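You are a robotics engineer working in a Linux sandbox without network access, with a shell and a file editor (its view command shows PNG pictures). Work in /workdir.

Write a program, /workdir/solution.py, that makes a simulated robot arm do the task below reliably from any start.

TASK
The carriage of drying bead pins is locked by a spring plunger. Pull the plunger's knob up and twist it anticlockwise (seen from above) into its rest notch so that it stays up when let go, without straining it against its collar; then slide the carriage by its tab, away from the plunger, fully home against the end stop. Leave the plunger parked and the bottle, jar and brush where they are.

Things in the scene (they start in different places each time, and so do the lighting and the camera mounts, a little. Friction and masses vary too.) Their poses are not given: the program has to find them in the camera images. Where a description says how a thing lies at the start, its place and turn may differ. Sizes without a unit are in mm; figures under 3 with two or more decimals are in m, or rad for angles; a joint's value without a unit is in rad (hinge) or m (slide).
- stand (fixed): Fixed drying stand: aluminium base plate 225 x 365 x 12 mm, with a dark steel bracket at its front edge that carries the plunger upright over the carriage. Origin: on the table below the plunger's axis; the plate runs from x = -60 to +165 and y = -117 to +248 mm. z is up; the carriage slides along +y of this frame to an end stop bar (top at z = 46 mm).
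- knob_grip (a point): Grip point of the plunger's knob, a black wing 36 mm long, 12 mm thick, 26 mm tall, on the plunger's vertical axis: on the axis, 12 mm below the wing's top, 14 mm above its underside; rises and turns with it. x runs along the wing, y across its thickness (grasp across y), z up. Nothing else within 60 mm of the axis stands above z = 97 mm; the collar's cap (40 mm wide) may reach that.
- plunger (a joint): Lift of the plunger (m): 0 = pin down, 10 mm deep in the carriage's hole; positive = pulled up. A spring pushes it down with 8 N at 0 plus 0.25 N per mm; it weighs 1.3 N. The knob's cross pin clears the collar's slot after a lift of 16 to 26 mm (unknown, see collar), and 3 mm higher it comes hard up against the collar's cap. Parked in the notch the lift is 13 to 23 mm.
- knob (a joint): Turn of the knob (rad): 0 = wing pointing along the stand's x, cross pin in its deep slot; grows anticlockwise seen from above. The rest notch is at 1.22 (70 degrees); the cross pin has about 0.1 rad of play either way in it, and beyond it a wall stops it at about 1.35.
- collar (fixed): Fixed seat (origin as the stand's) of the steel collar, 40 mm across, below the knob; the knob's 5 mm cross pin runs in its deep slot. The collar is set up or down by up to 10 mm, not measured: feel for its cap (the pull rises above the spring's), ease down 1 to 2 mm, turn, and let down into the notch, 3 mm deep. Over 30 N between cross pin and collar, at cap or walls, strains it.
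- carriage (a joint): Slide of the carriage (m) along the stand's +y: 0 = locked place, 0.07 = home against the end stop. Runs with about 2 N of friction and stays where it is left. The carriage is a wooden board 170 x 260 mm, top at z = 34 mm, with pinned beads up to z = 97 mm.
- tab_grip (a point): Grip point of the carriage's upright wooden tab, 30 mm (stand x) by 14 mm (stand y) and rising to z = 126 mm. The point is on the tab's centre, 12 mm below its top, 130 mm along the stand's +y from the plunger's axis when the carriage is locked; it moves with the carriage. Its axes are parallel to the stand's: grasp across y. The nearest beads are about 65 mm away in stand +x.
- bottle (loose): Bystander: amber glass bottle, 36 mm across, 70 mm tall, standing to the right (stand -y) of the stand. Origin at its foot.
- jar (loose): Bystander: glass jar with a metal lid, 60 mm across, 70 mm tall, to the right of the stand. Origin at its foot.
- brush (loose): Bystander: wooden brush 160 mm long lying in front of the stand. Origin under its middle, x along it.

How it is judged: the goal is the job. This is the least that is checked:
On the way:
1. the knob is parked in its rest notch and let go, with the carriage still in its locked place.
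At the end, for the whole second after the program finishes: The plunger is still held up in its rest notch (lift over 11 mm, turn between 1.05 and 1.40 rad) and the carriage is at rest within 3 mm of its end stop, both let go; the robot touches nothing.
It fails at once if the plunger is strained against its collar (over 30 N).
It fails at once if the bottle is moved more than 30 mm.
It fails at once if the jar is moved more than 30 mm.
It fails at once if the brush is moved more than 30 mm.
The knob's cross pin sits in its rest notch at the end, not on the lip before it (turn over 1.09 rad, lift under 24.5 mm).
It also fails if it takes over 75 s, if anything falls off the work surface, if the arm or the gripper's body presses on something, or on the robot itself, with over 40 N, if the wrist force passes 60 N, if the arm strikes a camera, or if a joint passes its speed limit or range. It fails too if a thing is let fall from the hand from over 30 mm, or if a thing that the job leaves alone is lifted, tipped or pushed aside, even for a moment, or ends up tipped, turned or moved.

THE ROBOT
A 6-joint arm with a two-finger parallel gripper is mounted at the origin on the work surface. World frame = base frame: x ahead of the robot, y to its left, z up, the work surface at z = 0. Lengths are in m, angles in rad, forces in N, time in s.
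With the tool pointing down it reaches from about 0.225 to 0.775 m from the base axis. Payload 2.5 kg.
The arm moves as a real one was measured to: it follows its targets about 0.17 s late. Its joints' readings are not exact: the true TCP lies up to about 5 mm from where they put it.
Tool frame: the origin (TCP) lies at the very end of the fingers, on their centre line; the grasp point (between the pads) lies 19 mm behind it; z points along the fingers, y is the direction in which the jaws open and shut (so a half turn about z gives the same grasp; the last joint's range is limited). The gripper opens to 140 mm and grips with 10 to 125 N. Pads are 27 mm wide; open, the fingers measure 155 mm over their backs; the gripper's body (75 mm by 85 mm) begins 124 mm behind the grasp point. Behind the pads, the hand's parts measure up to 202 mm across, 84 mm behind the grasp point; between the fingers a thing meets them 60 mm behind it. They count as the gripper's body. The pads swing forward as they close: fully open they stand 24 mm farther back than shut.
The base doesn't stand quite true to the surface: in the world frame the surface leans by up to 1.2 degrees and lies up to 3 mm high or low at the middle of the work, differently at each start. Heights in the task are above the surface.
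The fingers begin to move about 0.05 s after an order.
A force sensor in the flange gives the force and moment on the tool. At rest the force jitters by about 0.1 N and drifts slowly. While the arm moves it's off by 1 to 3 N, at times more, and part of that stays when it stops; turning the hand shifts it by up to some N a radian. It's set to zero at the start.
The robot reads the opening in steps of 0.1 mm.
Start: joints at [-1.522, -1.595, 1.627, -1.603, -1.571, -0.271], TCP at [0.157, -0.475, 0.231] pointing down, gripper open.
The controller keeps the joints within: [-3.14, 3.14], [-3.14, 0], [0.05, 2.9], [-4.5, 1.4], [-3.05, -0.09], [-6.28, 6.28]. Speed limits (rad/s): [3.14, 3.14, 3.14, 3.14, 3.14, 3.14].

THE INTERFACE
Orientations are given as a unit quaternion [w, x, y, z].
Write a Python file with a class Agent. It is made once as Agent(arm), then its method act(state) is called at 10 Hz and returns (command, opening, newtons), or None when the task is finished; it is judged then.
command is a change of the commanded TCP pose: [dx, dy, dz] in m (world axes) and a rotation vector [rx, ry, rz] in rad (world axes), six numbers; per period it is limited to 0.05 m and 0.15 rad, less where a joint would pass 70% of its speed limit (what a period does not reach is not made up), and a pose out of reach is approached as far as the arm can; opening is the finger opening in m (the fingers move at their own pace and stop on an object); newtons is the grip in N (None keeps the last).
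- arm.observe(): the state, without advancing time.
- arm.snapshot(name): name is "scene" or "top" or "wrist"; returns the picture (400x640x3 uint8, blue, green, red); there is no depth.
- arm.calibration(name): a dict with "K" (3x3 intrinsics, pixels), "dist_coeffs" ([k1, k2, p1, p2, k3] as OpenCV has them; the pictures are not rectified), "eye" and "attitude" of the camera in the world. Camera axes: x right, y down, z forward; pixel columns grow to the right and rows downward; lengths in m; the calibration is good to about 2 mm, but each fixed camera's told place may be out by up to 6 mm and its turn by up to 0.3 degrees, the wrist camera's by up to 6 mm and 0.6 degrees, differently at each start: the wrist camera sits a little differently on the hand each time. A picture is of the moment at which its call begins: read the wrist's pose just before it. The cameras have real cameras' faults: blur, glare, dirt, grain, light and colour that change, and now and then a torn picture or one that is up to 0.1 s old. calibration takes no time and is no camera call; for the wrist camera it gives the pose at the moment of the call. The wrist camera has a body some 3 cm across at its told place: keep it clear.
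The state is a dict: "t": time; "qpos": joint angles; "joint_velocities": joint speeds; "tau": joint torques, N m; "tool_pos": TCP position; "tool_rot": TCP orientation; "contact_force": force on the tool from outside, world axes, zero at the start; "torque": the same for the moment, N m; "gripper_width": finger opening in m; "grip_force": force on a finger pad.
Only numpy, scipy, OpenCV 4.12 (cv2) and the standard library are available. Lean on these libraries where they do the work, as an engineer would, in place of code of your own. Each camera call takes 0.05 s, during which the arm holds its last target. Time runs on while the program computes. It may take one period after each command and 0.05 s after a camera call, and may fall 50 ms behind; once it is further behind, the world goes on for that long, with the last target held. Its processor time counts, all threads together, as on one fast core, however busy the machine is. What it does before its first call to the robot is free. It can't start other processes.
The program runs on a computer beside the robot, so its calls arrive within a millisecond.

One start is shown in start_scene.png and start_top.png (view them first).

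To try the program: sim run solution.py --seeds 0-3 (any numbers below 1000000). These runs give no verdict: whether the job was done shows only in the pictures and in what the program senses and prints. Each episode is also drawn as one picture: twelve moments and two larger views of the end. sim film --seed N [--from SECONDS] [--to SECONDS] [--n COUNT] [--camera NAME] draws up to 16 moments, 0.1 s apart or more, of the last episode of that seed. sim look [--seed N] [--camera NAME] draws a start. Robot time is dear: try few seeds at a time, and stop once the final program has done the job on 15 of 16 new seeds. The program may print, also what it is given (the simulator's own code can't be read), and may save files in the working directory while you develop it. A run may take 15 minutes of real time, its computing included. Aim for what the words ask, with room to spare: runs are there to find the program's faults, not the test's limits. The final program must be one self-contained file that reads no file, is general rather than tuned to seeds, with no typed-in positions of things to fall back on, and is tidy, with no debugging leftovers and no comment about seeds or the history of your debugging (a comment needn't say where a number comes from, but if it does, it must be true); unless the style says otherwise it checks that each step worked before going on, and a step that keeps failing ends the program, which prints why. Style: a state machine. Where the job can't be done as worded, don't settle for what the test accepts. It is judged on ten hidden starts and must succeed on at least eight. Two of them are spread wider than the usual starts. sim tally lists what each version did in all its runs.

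View /workdir/start_scene.png

View /workdir/start_top.png

```bash
cd /workdir; ls -la; sim --help; sim run --help; sim look --help; sim film --help; nproc; python3 -V
```

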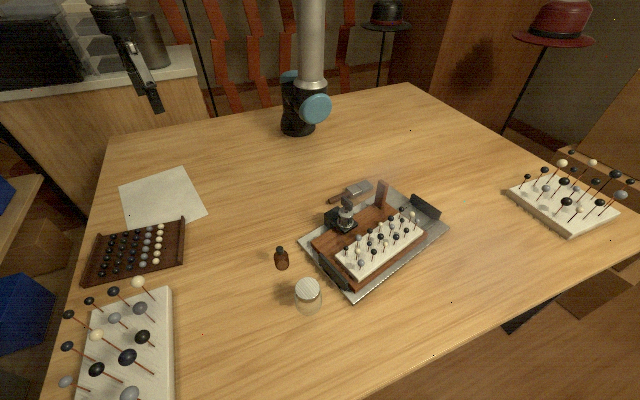

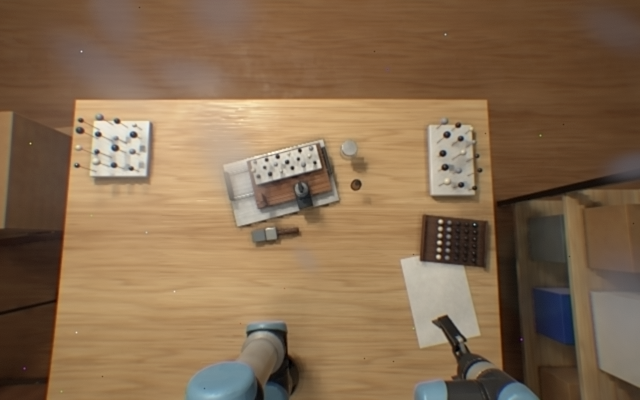

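```text
total 752
drwxr-xr-x  3 agent agent   4096 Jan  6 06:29 .
drwxr-xr-x 23 root  root    4096 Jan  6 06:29 ..
drwxr-xr-x  2 agent agent   4096 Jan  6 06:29 pics
-rw-r--r--  1 agent agent 478106 Jan  1  1970 start_scene.png
-rw-r--r--  1 agent agent 277682 Jan  1  1970 start_top.png
usage: sim [-h] {run,look,film,tally} ...

positional arguments:
  {run,look,film,tally}

options:
  -h, --help            show this help message and exit
usage: sim run [-h] [--seeds SEEDS] [--film] program

positional arguments:
  program

options:
  -h, --help     show this help message and exit
  --seeds SEEDS
  --film
usage: sim look [-h] [--seed SEED] [--camera CAMERA]

options:
  -h, --help       show this help message and exit
  --seed SEED
  --camera CAMERA
usage: sim film [-h] [--seed SEED] [--from START] [--to STOP] [--n N]
                [--camera CAMERA]

options:
  -h, --help       show this help message and exit
  --seed SEED
  --from START
  --to STOP
  --n N
  --camera CAMERA
4
Python 3.13.15
```

```bash
cd /workdir; for s in 1 2 3; do sim look --seed $s --camera top; done; sim look --seed 1 --camera wrist; ls pics
cat > probe.py <<'E'
import numpy as np, cv2
class Agent:
    def __init__(s, arm):
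        s.arm=arm
        np.set_printoptions(precision=4,suppress=True)
        print(arm.observe())
        for c in ['scene','top','wrist']:
            print(c, arm.calibration(c))
    def act(s, st): return None
E
sim run probe.py --seeds 0
```

```text
picture: /workdir/pics/look_1.png
picture: /workdir/pics/look_2.png
picture: /workdir/pics/look_3.png
picture: /workdir/pics/look_4.png
look_1.png
look_2.png
look_3.png
look_4.png
seed 0: ran (1.3 s)
  peaks (forces smoothed over 0.04 s; joint_speed as a share of its limit): {'wrist_N': 0.03, 'joint_speed': 0.0}
  printed:
    {'t': 0.0, 'qpos': array([-1.5223, -1.5945,  1.6272, -1.6035, -1.5708, -0.2714]), 'joint_velocities': array([ 0.    , -0.0004, -0.0012, -0.0007, -0.0014, -0.0002]), 'tau': array([ -0.1534, -22.0529, -23.7494,  -2.7082,  -0.0119,   0.0123]), 'tool_pos': array([ 0.1572, -0.4746,  0.2312]), 'tool_rot': array([-0.    ,  0.8107, -0.5855, -0.    ]), 'contact_force': array([0., 0., 0.]), 'torque': array([-0.0001, -0.0007,  0.0004]), 'grip_force': 0.0, 'gripper_width': 0.139965}
    scene {'K': array([[274. ,   0. , 319.5],
           [  0. , 274. , 199.5],
           [  0. ,   0. ,   1. ]]), 'dist_coeffs': array([-0.0076,  0.0103,  0.    ,  0.    ,  0.    ]), 'eye': array([ 1.0202, -0.3421,  0.6147]), 'attitude': array([-0.3214,  0.773 ,  0.5082, -0.2023])}
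    top {'K': array([[355.3556,   0.    , 319.5   ],
           [  0.    , 355.3556, 199.5   ],
           [  0.    ,   0.    ,   1.    ]]), 'dist_coeffs': array([-0.05,  0.06,  0.  ,  0.  ,  0.  ]), 'eye': array([ 0.4167, -0.1525,  1.2328]), 'attitude': array([ 0.0492, -0.7028,  0.7084, -0.0431])}
    wrist {'K': array([[361.8   ,   0.    , 319.5   ],
           [  0.    , 362.8556, 199.5   ],
           [  0.    ,   0.    ,   1.    ]]), 'dist_coeffs': array([-0.0809,  0.06  ,  0.    ,  0.    ,  0.    ]), 'eye': array([ 0.1882, -0.545 ,  0.4543]), 'attitude': array([-0.0182, -0.1581,  0.9805,  0.1155])}
1 run
```

```bash
cd /workdir; python3 -c "
import cv2,numpy as np
a=[cv2.imread(f'pics/look_{i}.png') for i in (1,2,3,4)]
print([x.shape for x in a])
cv2.imwrite('m.png',np.vstack([np.hstack(a[:2]),np.hstack(a[2:])]))
a=cv2.imread('start_scene.png');cv2.imwrite('z.png',cv2.resize(a[160:330,260:470],None,fx=5,fy=5,interpolation=cv2.INTER_CUBIC))"; ls pics
```

View /workdir/m.png

View /workdir/z.png

```text
[(400, 640, 3), (400, 640, 3), (400, 640, 3), (400, 640, 3)]
look_1.png
look_2.png
look_3.png
look_4.png
```

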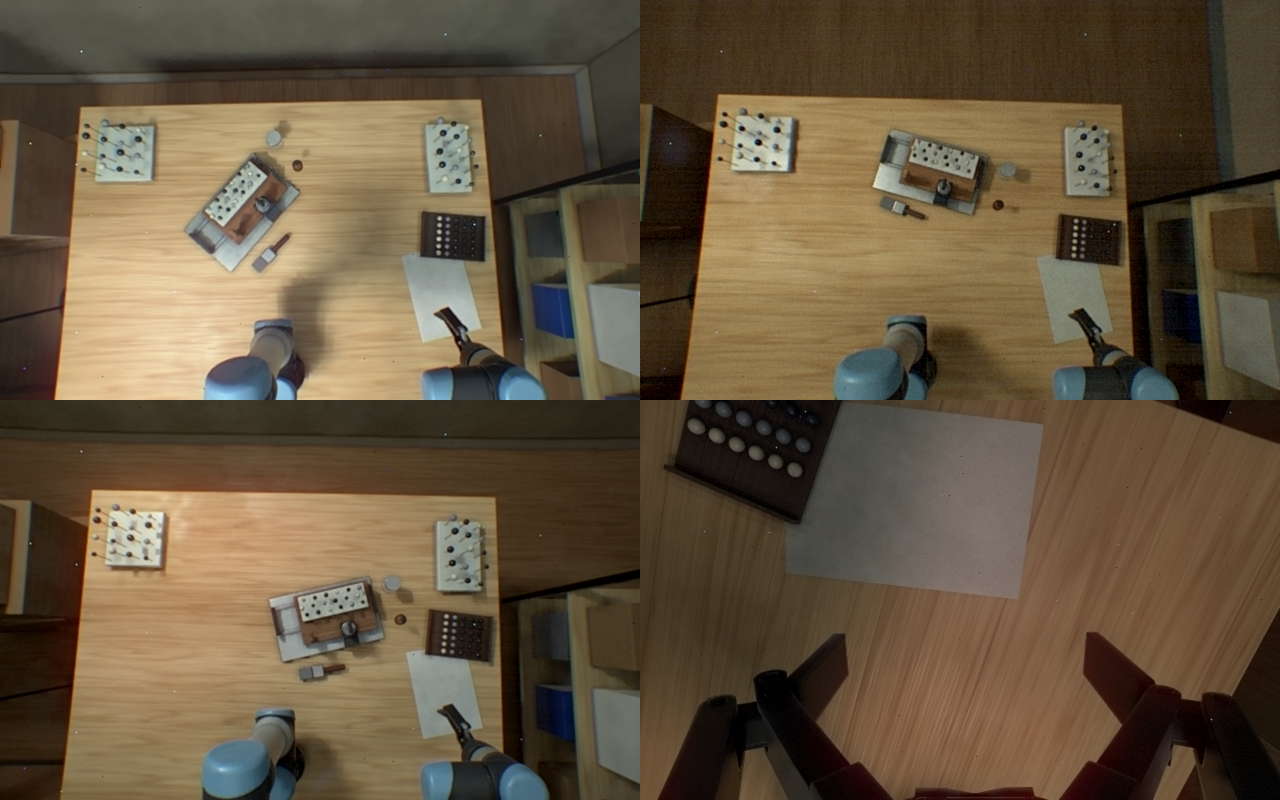

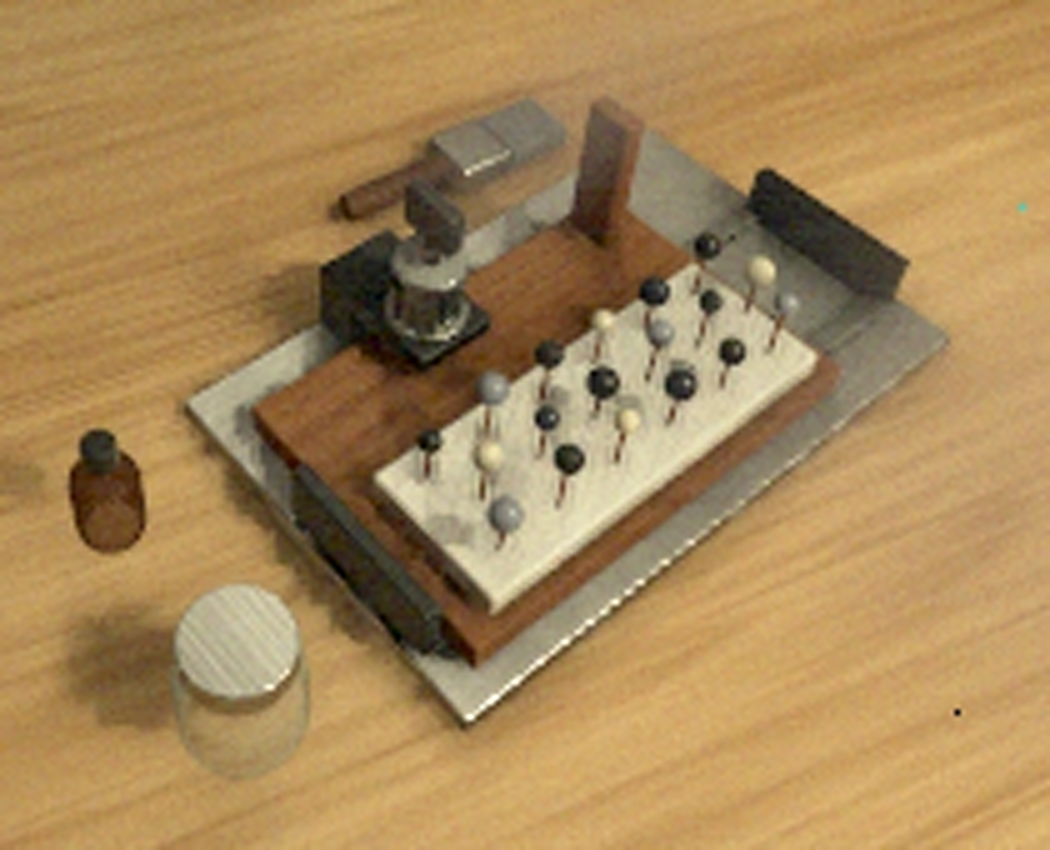

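```bash
cd /workdir; mkdir -p data; cat > rect.py <<'E'
import numpy as np, cv2
from scipy.spatial.transform import Rotation as Rot
def R(q): return Rot.from_quat(q,scalar_first=True).as_matrix()
def proj(c,P):
    X=(P-c['eye'])@R(c['attitude']); x=X[...,:2]/X[...,2:]; r=(x**2).sum(-1,keepdims=True); k=c['dist_coeffs']
    x=x*(1+k[0]*r+k[1]*r*r); return x*[c['K'][0,0],c['K'][1,1]]+c['K'][:2,2]
def back(c,uv,z):
    x=cv2.undistortPoints(np.array([[uv]],float),c['K'],c['dist_coeffs'])[0,0]; d=R(c['attitude'])@[*x,1]
    return c['eye']+d*(z-c['eye'][2])/d[2]
if __name__=='__main__':
    c={'K':np.array([[355.3556,0,319.5],[0,355.3556,199.5],[0,0,1]]),'dist_coeffs':np.array([-.05,.06,0,0,0]),'eye':np.array([0.4167,-0.1525,1.2328]),'attitude':np.array([0.0492,-0.7028,0.7084,-0.0431])}
    print(back(c,(302,188),.12),back(c,(237,227),.012),back(c,(340,201),.012))
E
python3 rect.py
```

```text
[ 0.60021818 -0.0881431   0.12      ] [0.48394535 0.14254707 0.012     ] [ 0.57127899 -0.21346801  0.012     ]
```

```bash
cd /workdir; cat > probe.py <<'E'
import numpy as np, cv2, pickle
from scipy.spatial.transform import Rotation as Rot
def down(y): return Rot.from_euler('z',y)*Rot.from_euler('x',np.pi)
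class Agent:
    def __init__(s, arm):
        s.arm=arm; st=arm.observe(); s.p=st['tool_pos'].copy(); s.r=Rot.from_quat(st['tool_rot'],scalar_first=True); s.g=s.run(); s.d=[]
    def snap(s,n):
        st=s.arm.observe(); c=s.arm.calibration(n); s.d.append((n,st,c,s.arm.snapshot(n)))
    def go(s,p,r):
        n=int(max(np.linalg.norm(p-s.p)/.025,(r*s.r.inv()).magnitude()/.09,4))+1
        dp=p-s.p; dr=(r*s.r.inv()).as_rotvec()
        u=np.diff((1-np.cos(np.linspace(0,np.pi,n+1)))/2)
        for a in u: yield np.r_[dp*a,dr*a],.14,None
        s.p=p;s.r=r
        for i in range(6): yield np.zeros(6),.14,None
        st=s.arm.observe(); print(st['t'],st['tool_pos']-p,st['contact_force'])
    def run(s):
        s.snap('top');s.snap('scene')
        k=np.array([.6,-.088,0]);y=np.radians(13.8); Z=Rot.from_euler('z',y)
        for off,dy in [((0,.06,.28),0),((0,.03,.2),0),((0,0,.16),0),((0,0,.16),np.pi/2),((0,0.04,.2),np.pi/2),((0,0.04,.2),np.pi),((0,0.04,.2),-np.pi/2+2*np.pi-.3)]:
            yield from s.go(k+Z.apply(off),down(y+dy))
            s.snap('wrist'); yield np.zeros(6),.14,None
        s.snap('top');s.snap('scene')
        pickle.dump(s.d,open('data/p0.pkl','wb'))
    def act(s, st): return next(s.g,None)
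E
sim run probe.py --seeds 0; python3 -c "
import pickle,cv2,numpy as np
d=pickle.load(open('data/p0.pkl','rb'));a=[x[3] for x in d[2:]]
cv2.imwrite('m.png',np.vstack([np.hstack(a[i:i+3]) for i in (0,3,6)]))"
```

View /workdir/m.png

```text
seed 0: ran (15.85 s)
  peaks (forces smoothed over 0.04 s; joint_speed as a share of its limit): {'wrist_N': 1.33, 'joint_speed': 0.43}
  printed:
    3.2 [ 7.57671674e-06 -1.20192187e-05  2.22071679e-05] [-12.18420489  -7.75713472  -0.35636053]
    4.45 [-9.47790524e-06 -2.28725920e-05  2.36146412e-05] [-12.06369558  -6.93831528  -0.36100394]
    5.7 [ 7.16898265e-06 -6.90132632e-06  3.03486318e-05] [-12.56880549  -7.03812191  -0.20653515]
    8.25 [ 2.17487895e-05 -2.33231276e-05 -6.79311165e-06] [ -4.44340784 -19.95935104   0.50954122]
    9.5 [ 1.48236283e-06 -2.27369893e-05  1.40414340e-05] [ -5.00538196 -20.50784586  -0.21698433]
    12.05 [ 1.14960692e-05 -1.14073535e-05  2.50181006e-05] [  8.19235972 -12.95228271  -0.28666699]
    14.3 [ 2.28689493e-06 -3.44527766e-05  1.78896019e-05] [ 3.20031555 -0.74978757  0.06659437]
seed 0 drawn, picture: /workdir/pics/film_2_0.png
1 run
```

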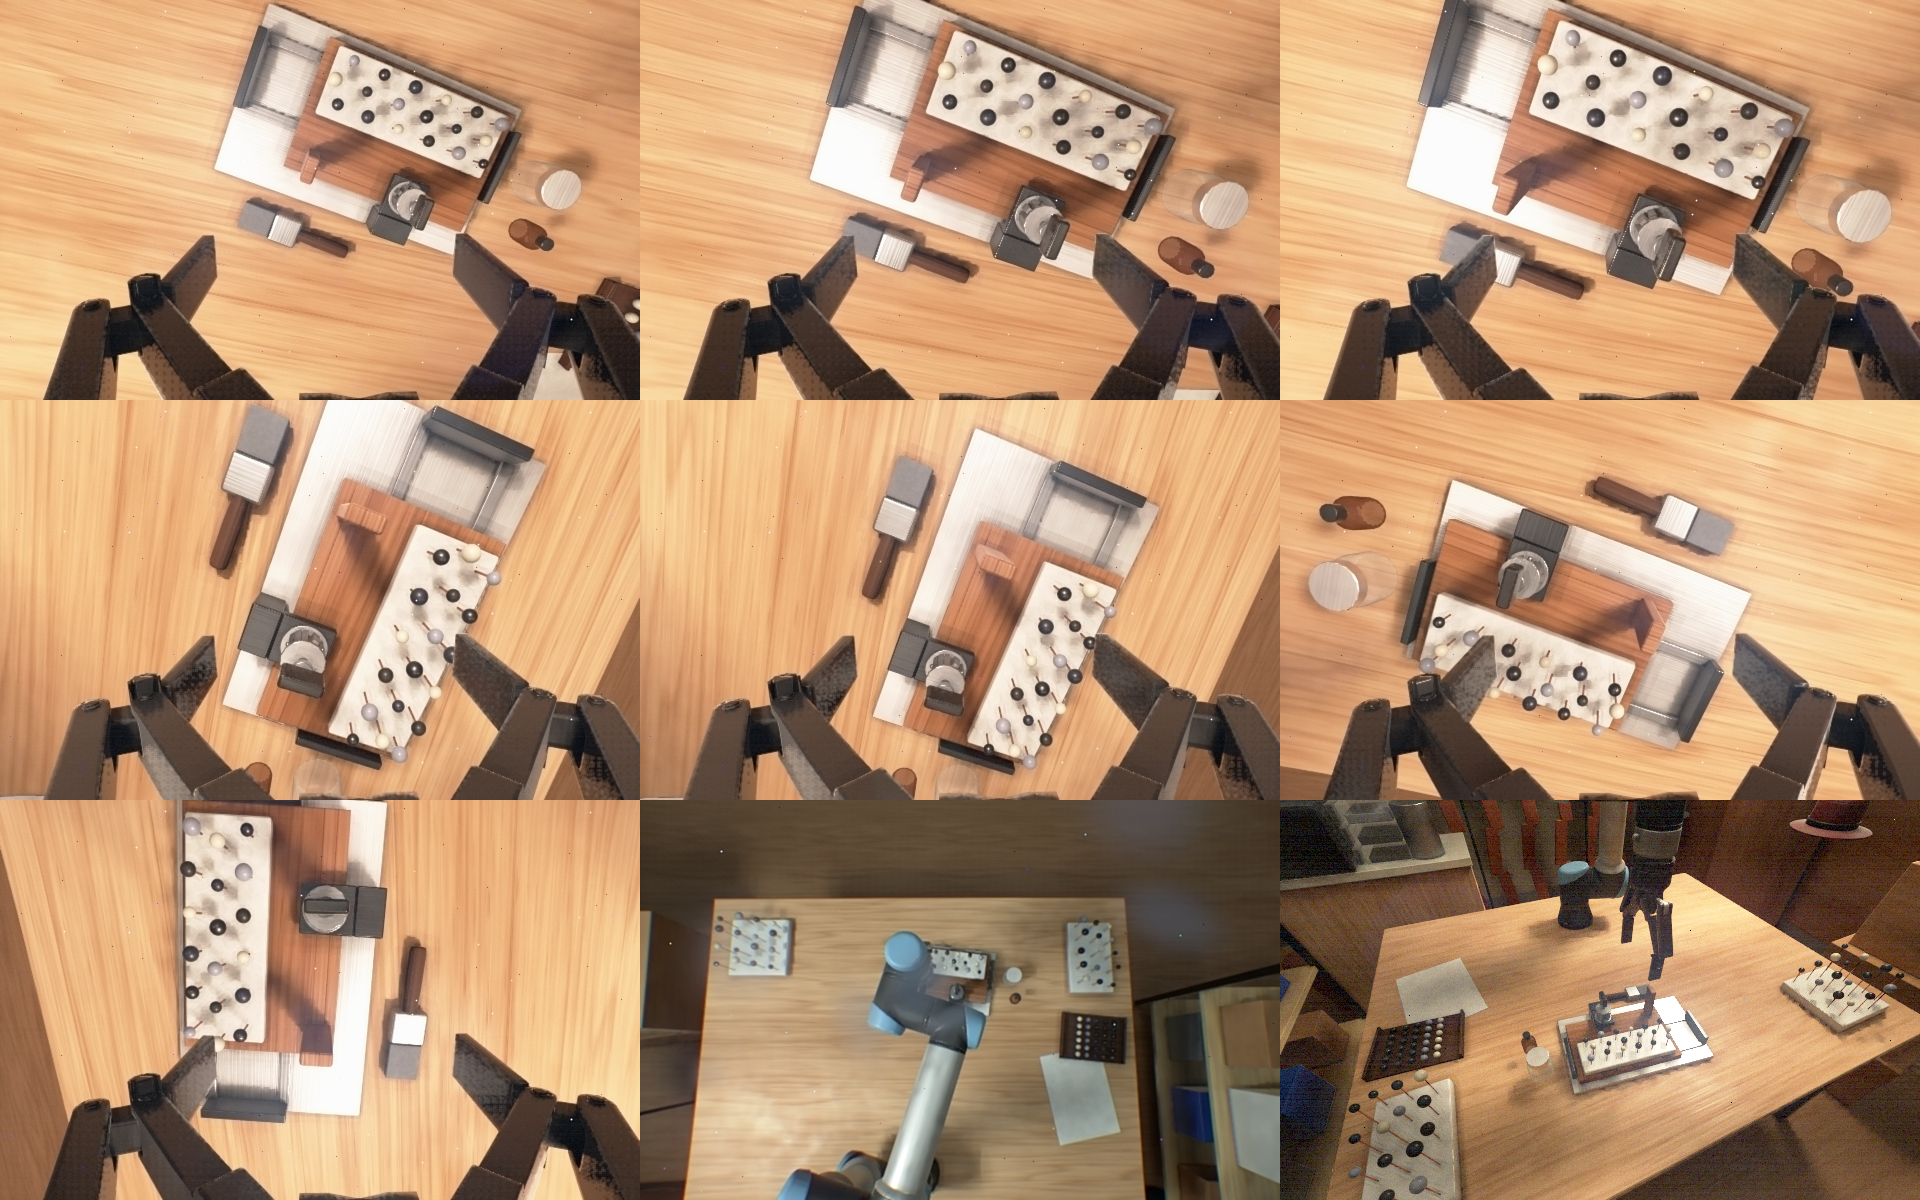

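```bash
cd /workdir; python3 -c "
import pickle,cv2,numpy as np
d=pickle.load(open('data/p0.pkl','rb'));a=[x[3] for x in d[2:9]]
cs=[(405,205),(395,225),(370,235),(290,245),(295,260),(250,160),(340,110)]
o=[cv2.resize(i[y-60:y+60,x-60:x+60],None,fx=5,fy=5,interpolation=cv2.INTER_CUBIC) for i,(x,y) in zip(a,cs)][1:]
cv2.imwrite('m.png',np.vstack([np.hstack(o[i:i+3]) for i in (0,3)]))
cv2.imwrite('z.png',np.vstack([cv2.resize(a[i],None,fx=2.5,fy=2.5,interpolation=cv2.INTER_CUBIC)[:850] for i in (1,3)]))"
```

View /workdir/m.png

View /workdir/z.png

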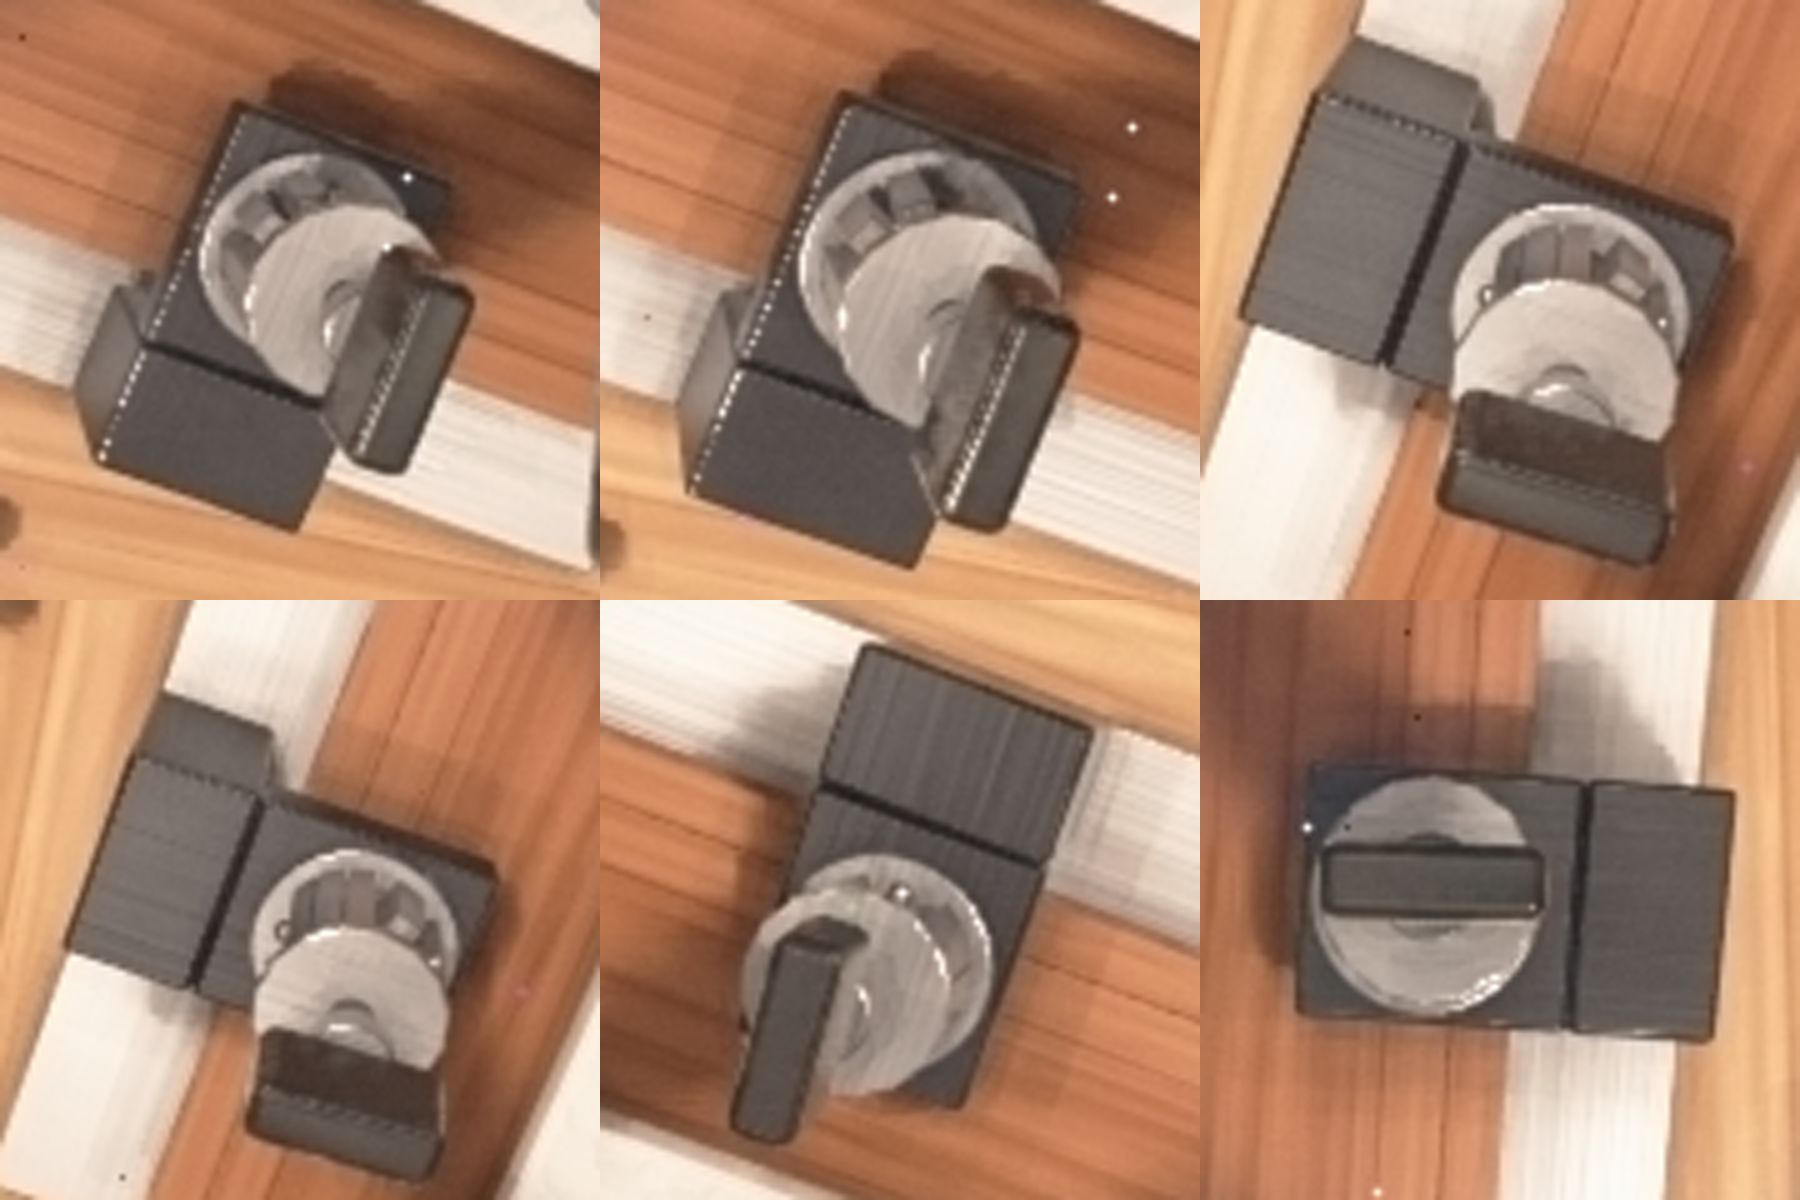

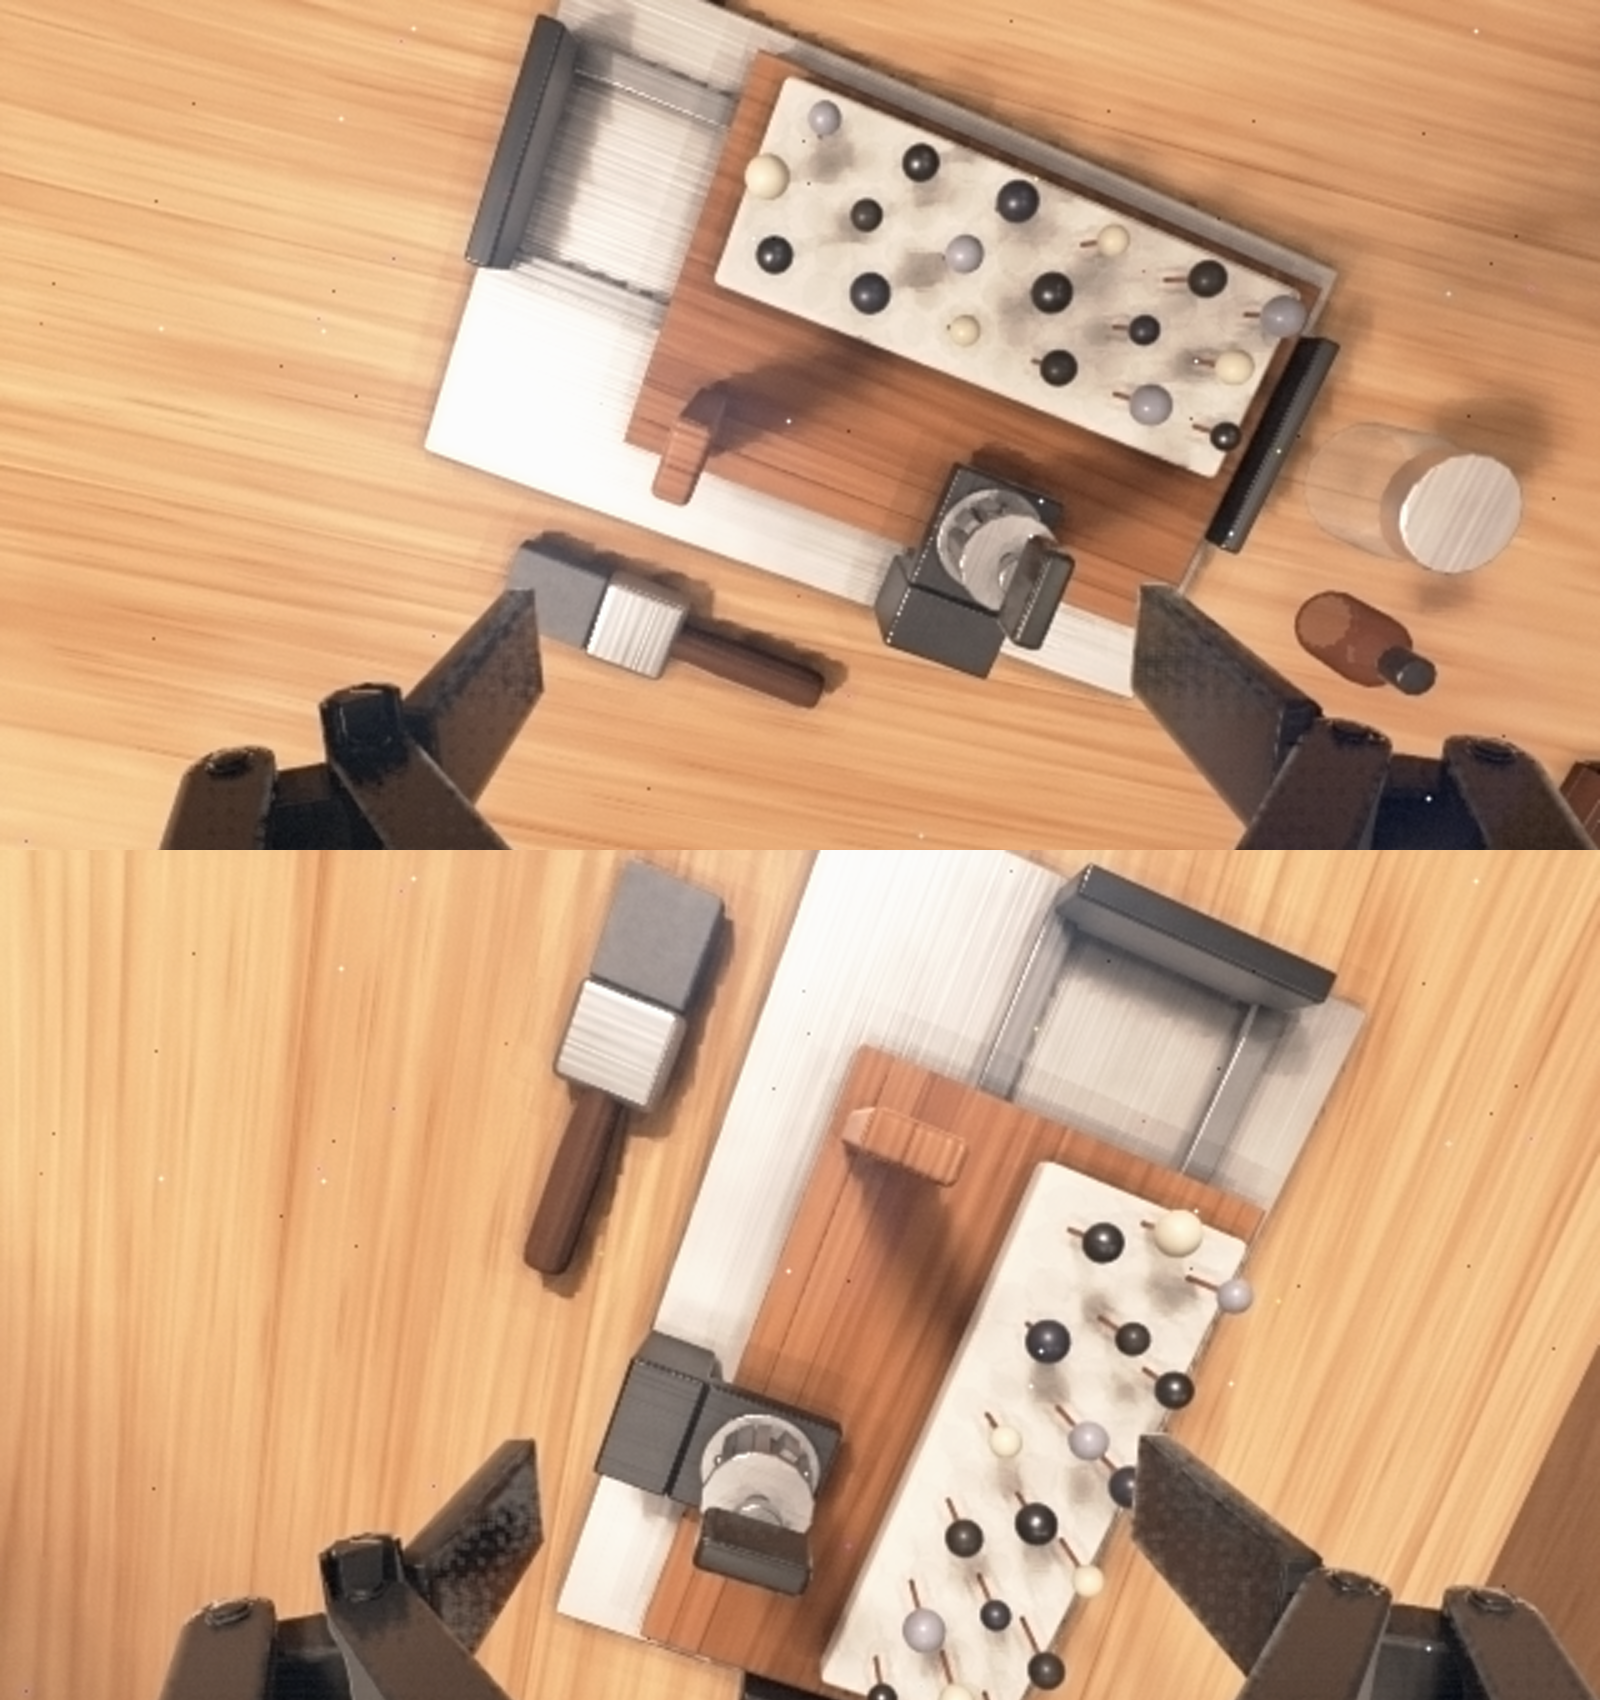

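```bash
cd /workdir; cat > ba.py <<'E'
import pickle,cv2,numpy as np
from rect import *
from scipy.optimize import least_squares
d=pickle.load(open('data/p0.pkl','rb'))[2:9]
cs=[(405,205),(395,225),(370,235),(290,245),(295,260),(250,160),(340,110)]
O=[]
def big(v,n,X,Y): O.append((v,n,((X+.5)/2.5-.5,(Y-(850 if v==3 else 0)+.5)/2.5-.5)))
def zm(v,n,X,Y): O.append((v,n,((X%600+.5)/5-.5+cs[v][0]-60,(Y%600+.5)/5-.5+cs[v][1]-60)))
def raw(v,n,X,Y): O.append((v,n,(X%640,Y%400)))
D=dict(bx0=-28,bx1=142,by0=-100,by1=160,fx0=50,fx1=135,fy0=-90,fy1=150,fz=50,sx0=20,sx1=140,sy0=230,sy1=242,kx0=-58,kx1=24,ky=24,kz=60,wz=135,tx=0)
def P(D):
    g=type('g',(),D)
    return dict(p01=(-60,248,12),p10=(165,-117,12),p00=(-60,-117,12),p11=(165,248,12),
    b01=(g.bx0,g.by1,34),b11=(g.bx1,g.by1,34),b00=(g.bx0,g.by0,34),
    f01=(g.fx0,g.fy1,g.fz),f11=(g.fx1,g.fy1,g.fz),f00=(g.fx0,g.fy0,g.fz),
    s01=(g.sx0,g.sy1,46),s11=(g.sx1,g.sy1,46),s00=(g.sx0,g.sy0,46),s10=(g.sx1,g.sy0,46),
    k01=(g.kx0,g.ky,g.kz),k00=(g.kx0,-g.ky,g.kz),k11=(g.kx1,g.ky,g.kz),k10=(g.kx1,-g.ky,g.kz),w=(0,0,g.wz),t=(g.tx,130,126))
for a in [('p01',425,447),('p10',1337,271),('b01',625,441),('b11',760,49),('f01',714,282),('f11',787,76),('f00',1213,478),('s01',466,260),('s11',540,14),('s10',562,22),('t',682,462)]: big(1,*a)
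for a in [('p00',557,1612),('p11',1365,1010),('b01',862,1046),('b00',641,1635),('b11',1266,1211),('f01',1043,1160),('f11',1248,1242),('s01',1092,864),('s11',1337,975),('s00',1081,893),('s10',1326,1001),('t',915,1146)]: big(3,*a)
for v,pts in {1:[(97,462),(298,532),(240,103),(452,186),(413,377)],2:[(688,493),(915,570),(845,95),(1080,186),(1008,422)],3:[(1318,92),(1241,317),(1735,240),None,(1555,507)],4:[(133,755),(66,945),(497,875),None,(345,1130)],5:[(1094,730),(866,643),(960,1108),None,(787,1042)],6:[(1714,1043),(1736,792),(1297,1012),(1312,765),(1433,880)]}.items():
    for n,p in zip(['k01','k00','k11','k10','w'],pts):
        if p: zm(v,n,*p)
raw(0,'p01',215,169);raw(0,'p11',269,3);raw(0,'p10',522,108);raw(5,'p01',1750,594);raw(5,'p00',1452,480);raw(6,'p01',359,1115);raw(4,'p01',976,429);raw(4,'p00',873,717);raw(4,'p11',1159,505)
def res(x):
    p=P(dict(zip(D,x[12:])));Rs=Rot.from_rotvec(x[3:6]);r=[]
    for v,n,uv in O:
        c=dict(d[v][2]);Rc=R(c['attitude']);c['eye']=c['eye']+Rc@x[6:9];c['attitude']=Rot.from_matrix(Rc@Rot.from_rotvec(x[9:12]).as_matrix()).as_quat(scalar_first=True)
        r+=list(proj(c,Rs.apply(np.array(p[n])/1e3)+x[:3])-uv)
    return np.r_[r,x[6:9]/.004,x[9:12]/.006,x[2]/.004]
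s=least_squares(res,np.r_[.6,-.15,0,0,0,-.1,np.zeros(6),list(D.values())],x_scale='jac',loss='soft_l1')
np.set_printoptions(precision=4,suppress=True);print(s.x[:12],{k:round(v,1) for k,v in zip(D,s.x[12:].tolist())},np.std(s.fun));print(np.abs(s.fun).max())
for v in (0,3):
  st=d[v][1];c=d[v][2];print(R(st['tool_rot']).T@(c['eye']-st['tool_pos']),R(st['tool_rot']).T@R(c['attitude']))
E
python3 ba.py
```

```text
[ 0.588  -0.1344 -0.0016  0.0121  0.0054 -0.1205 -0.0031 -0.0027 -0.0023
  0.0065  0.0072  0.0029] {'bx0': -19.9, 'bx1': 151.4, 'by0': -100.9, 'by1': 159.9, 'fx0': 57.3, 'fx1': 143.0, 'fy0': -85.4, 'fy1': 145.2, 'fz': 47.4, 'sx0': 32.3, 'sx1': 130.8, 'sy0': 234.3, 'sy1': 243.7, 'kx0': -60.0, 'kx1': 23.8, 'ky': 24.2, 'kz': 57.0, 'wz': 138.3, 'tx': 0.1} 0.4869092964404682
1.3097018072561326
[ 0.0765 -0.0073 -0.2231] [[-0.0001 -0.9726 -0.2324]
 [ 1.      0.0002 -0.0009]
 [ 0.0009 -0.2324  0.9726]]
[ 0.0765 -0.0073 -0.2231] [[-0.     -0.9726 -0.2323]
 [ 1.      0.0002 -0.0008]
 [ 0.0009 -0.2323  0.9726]]
```

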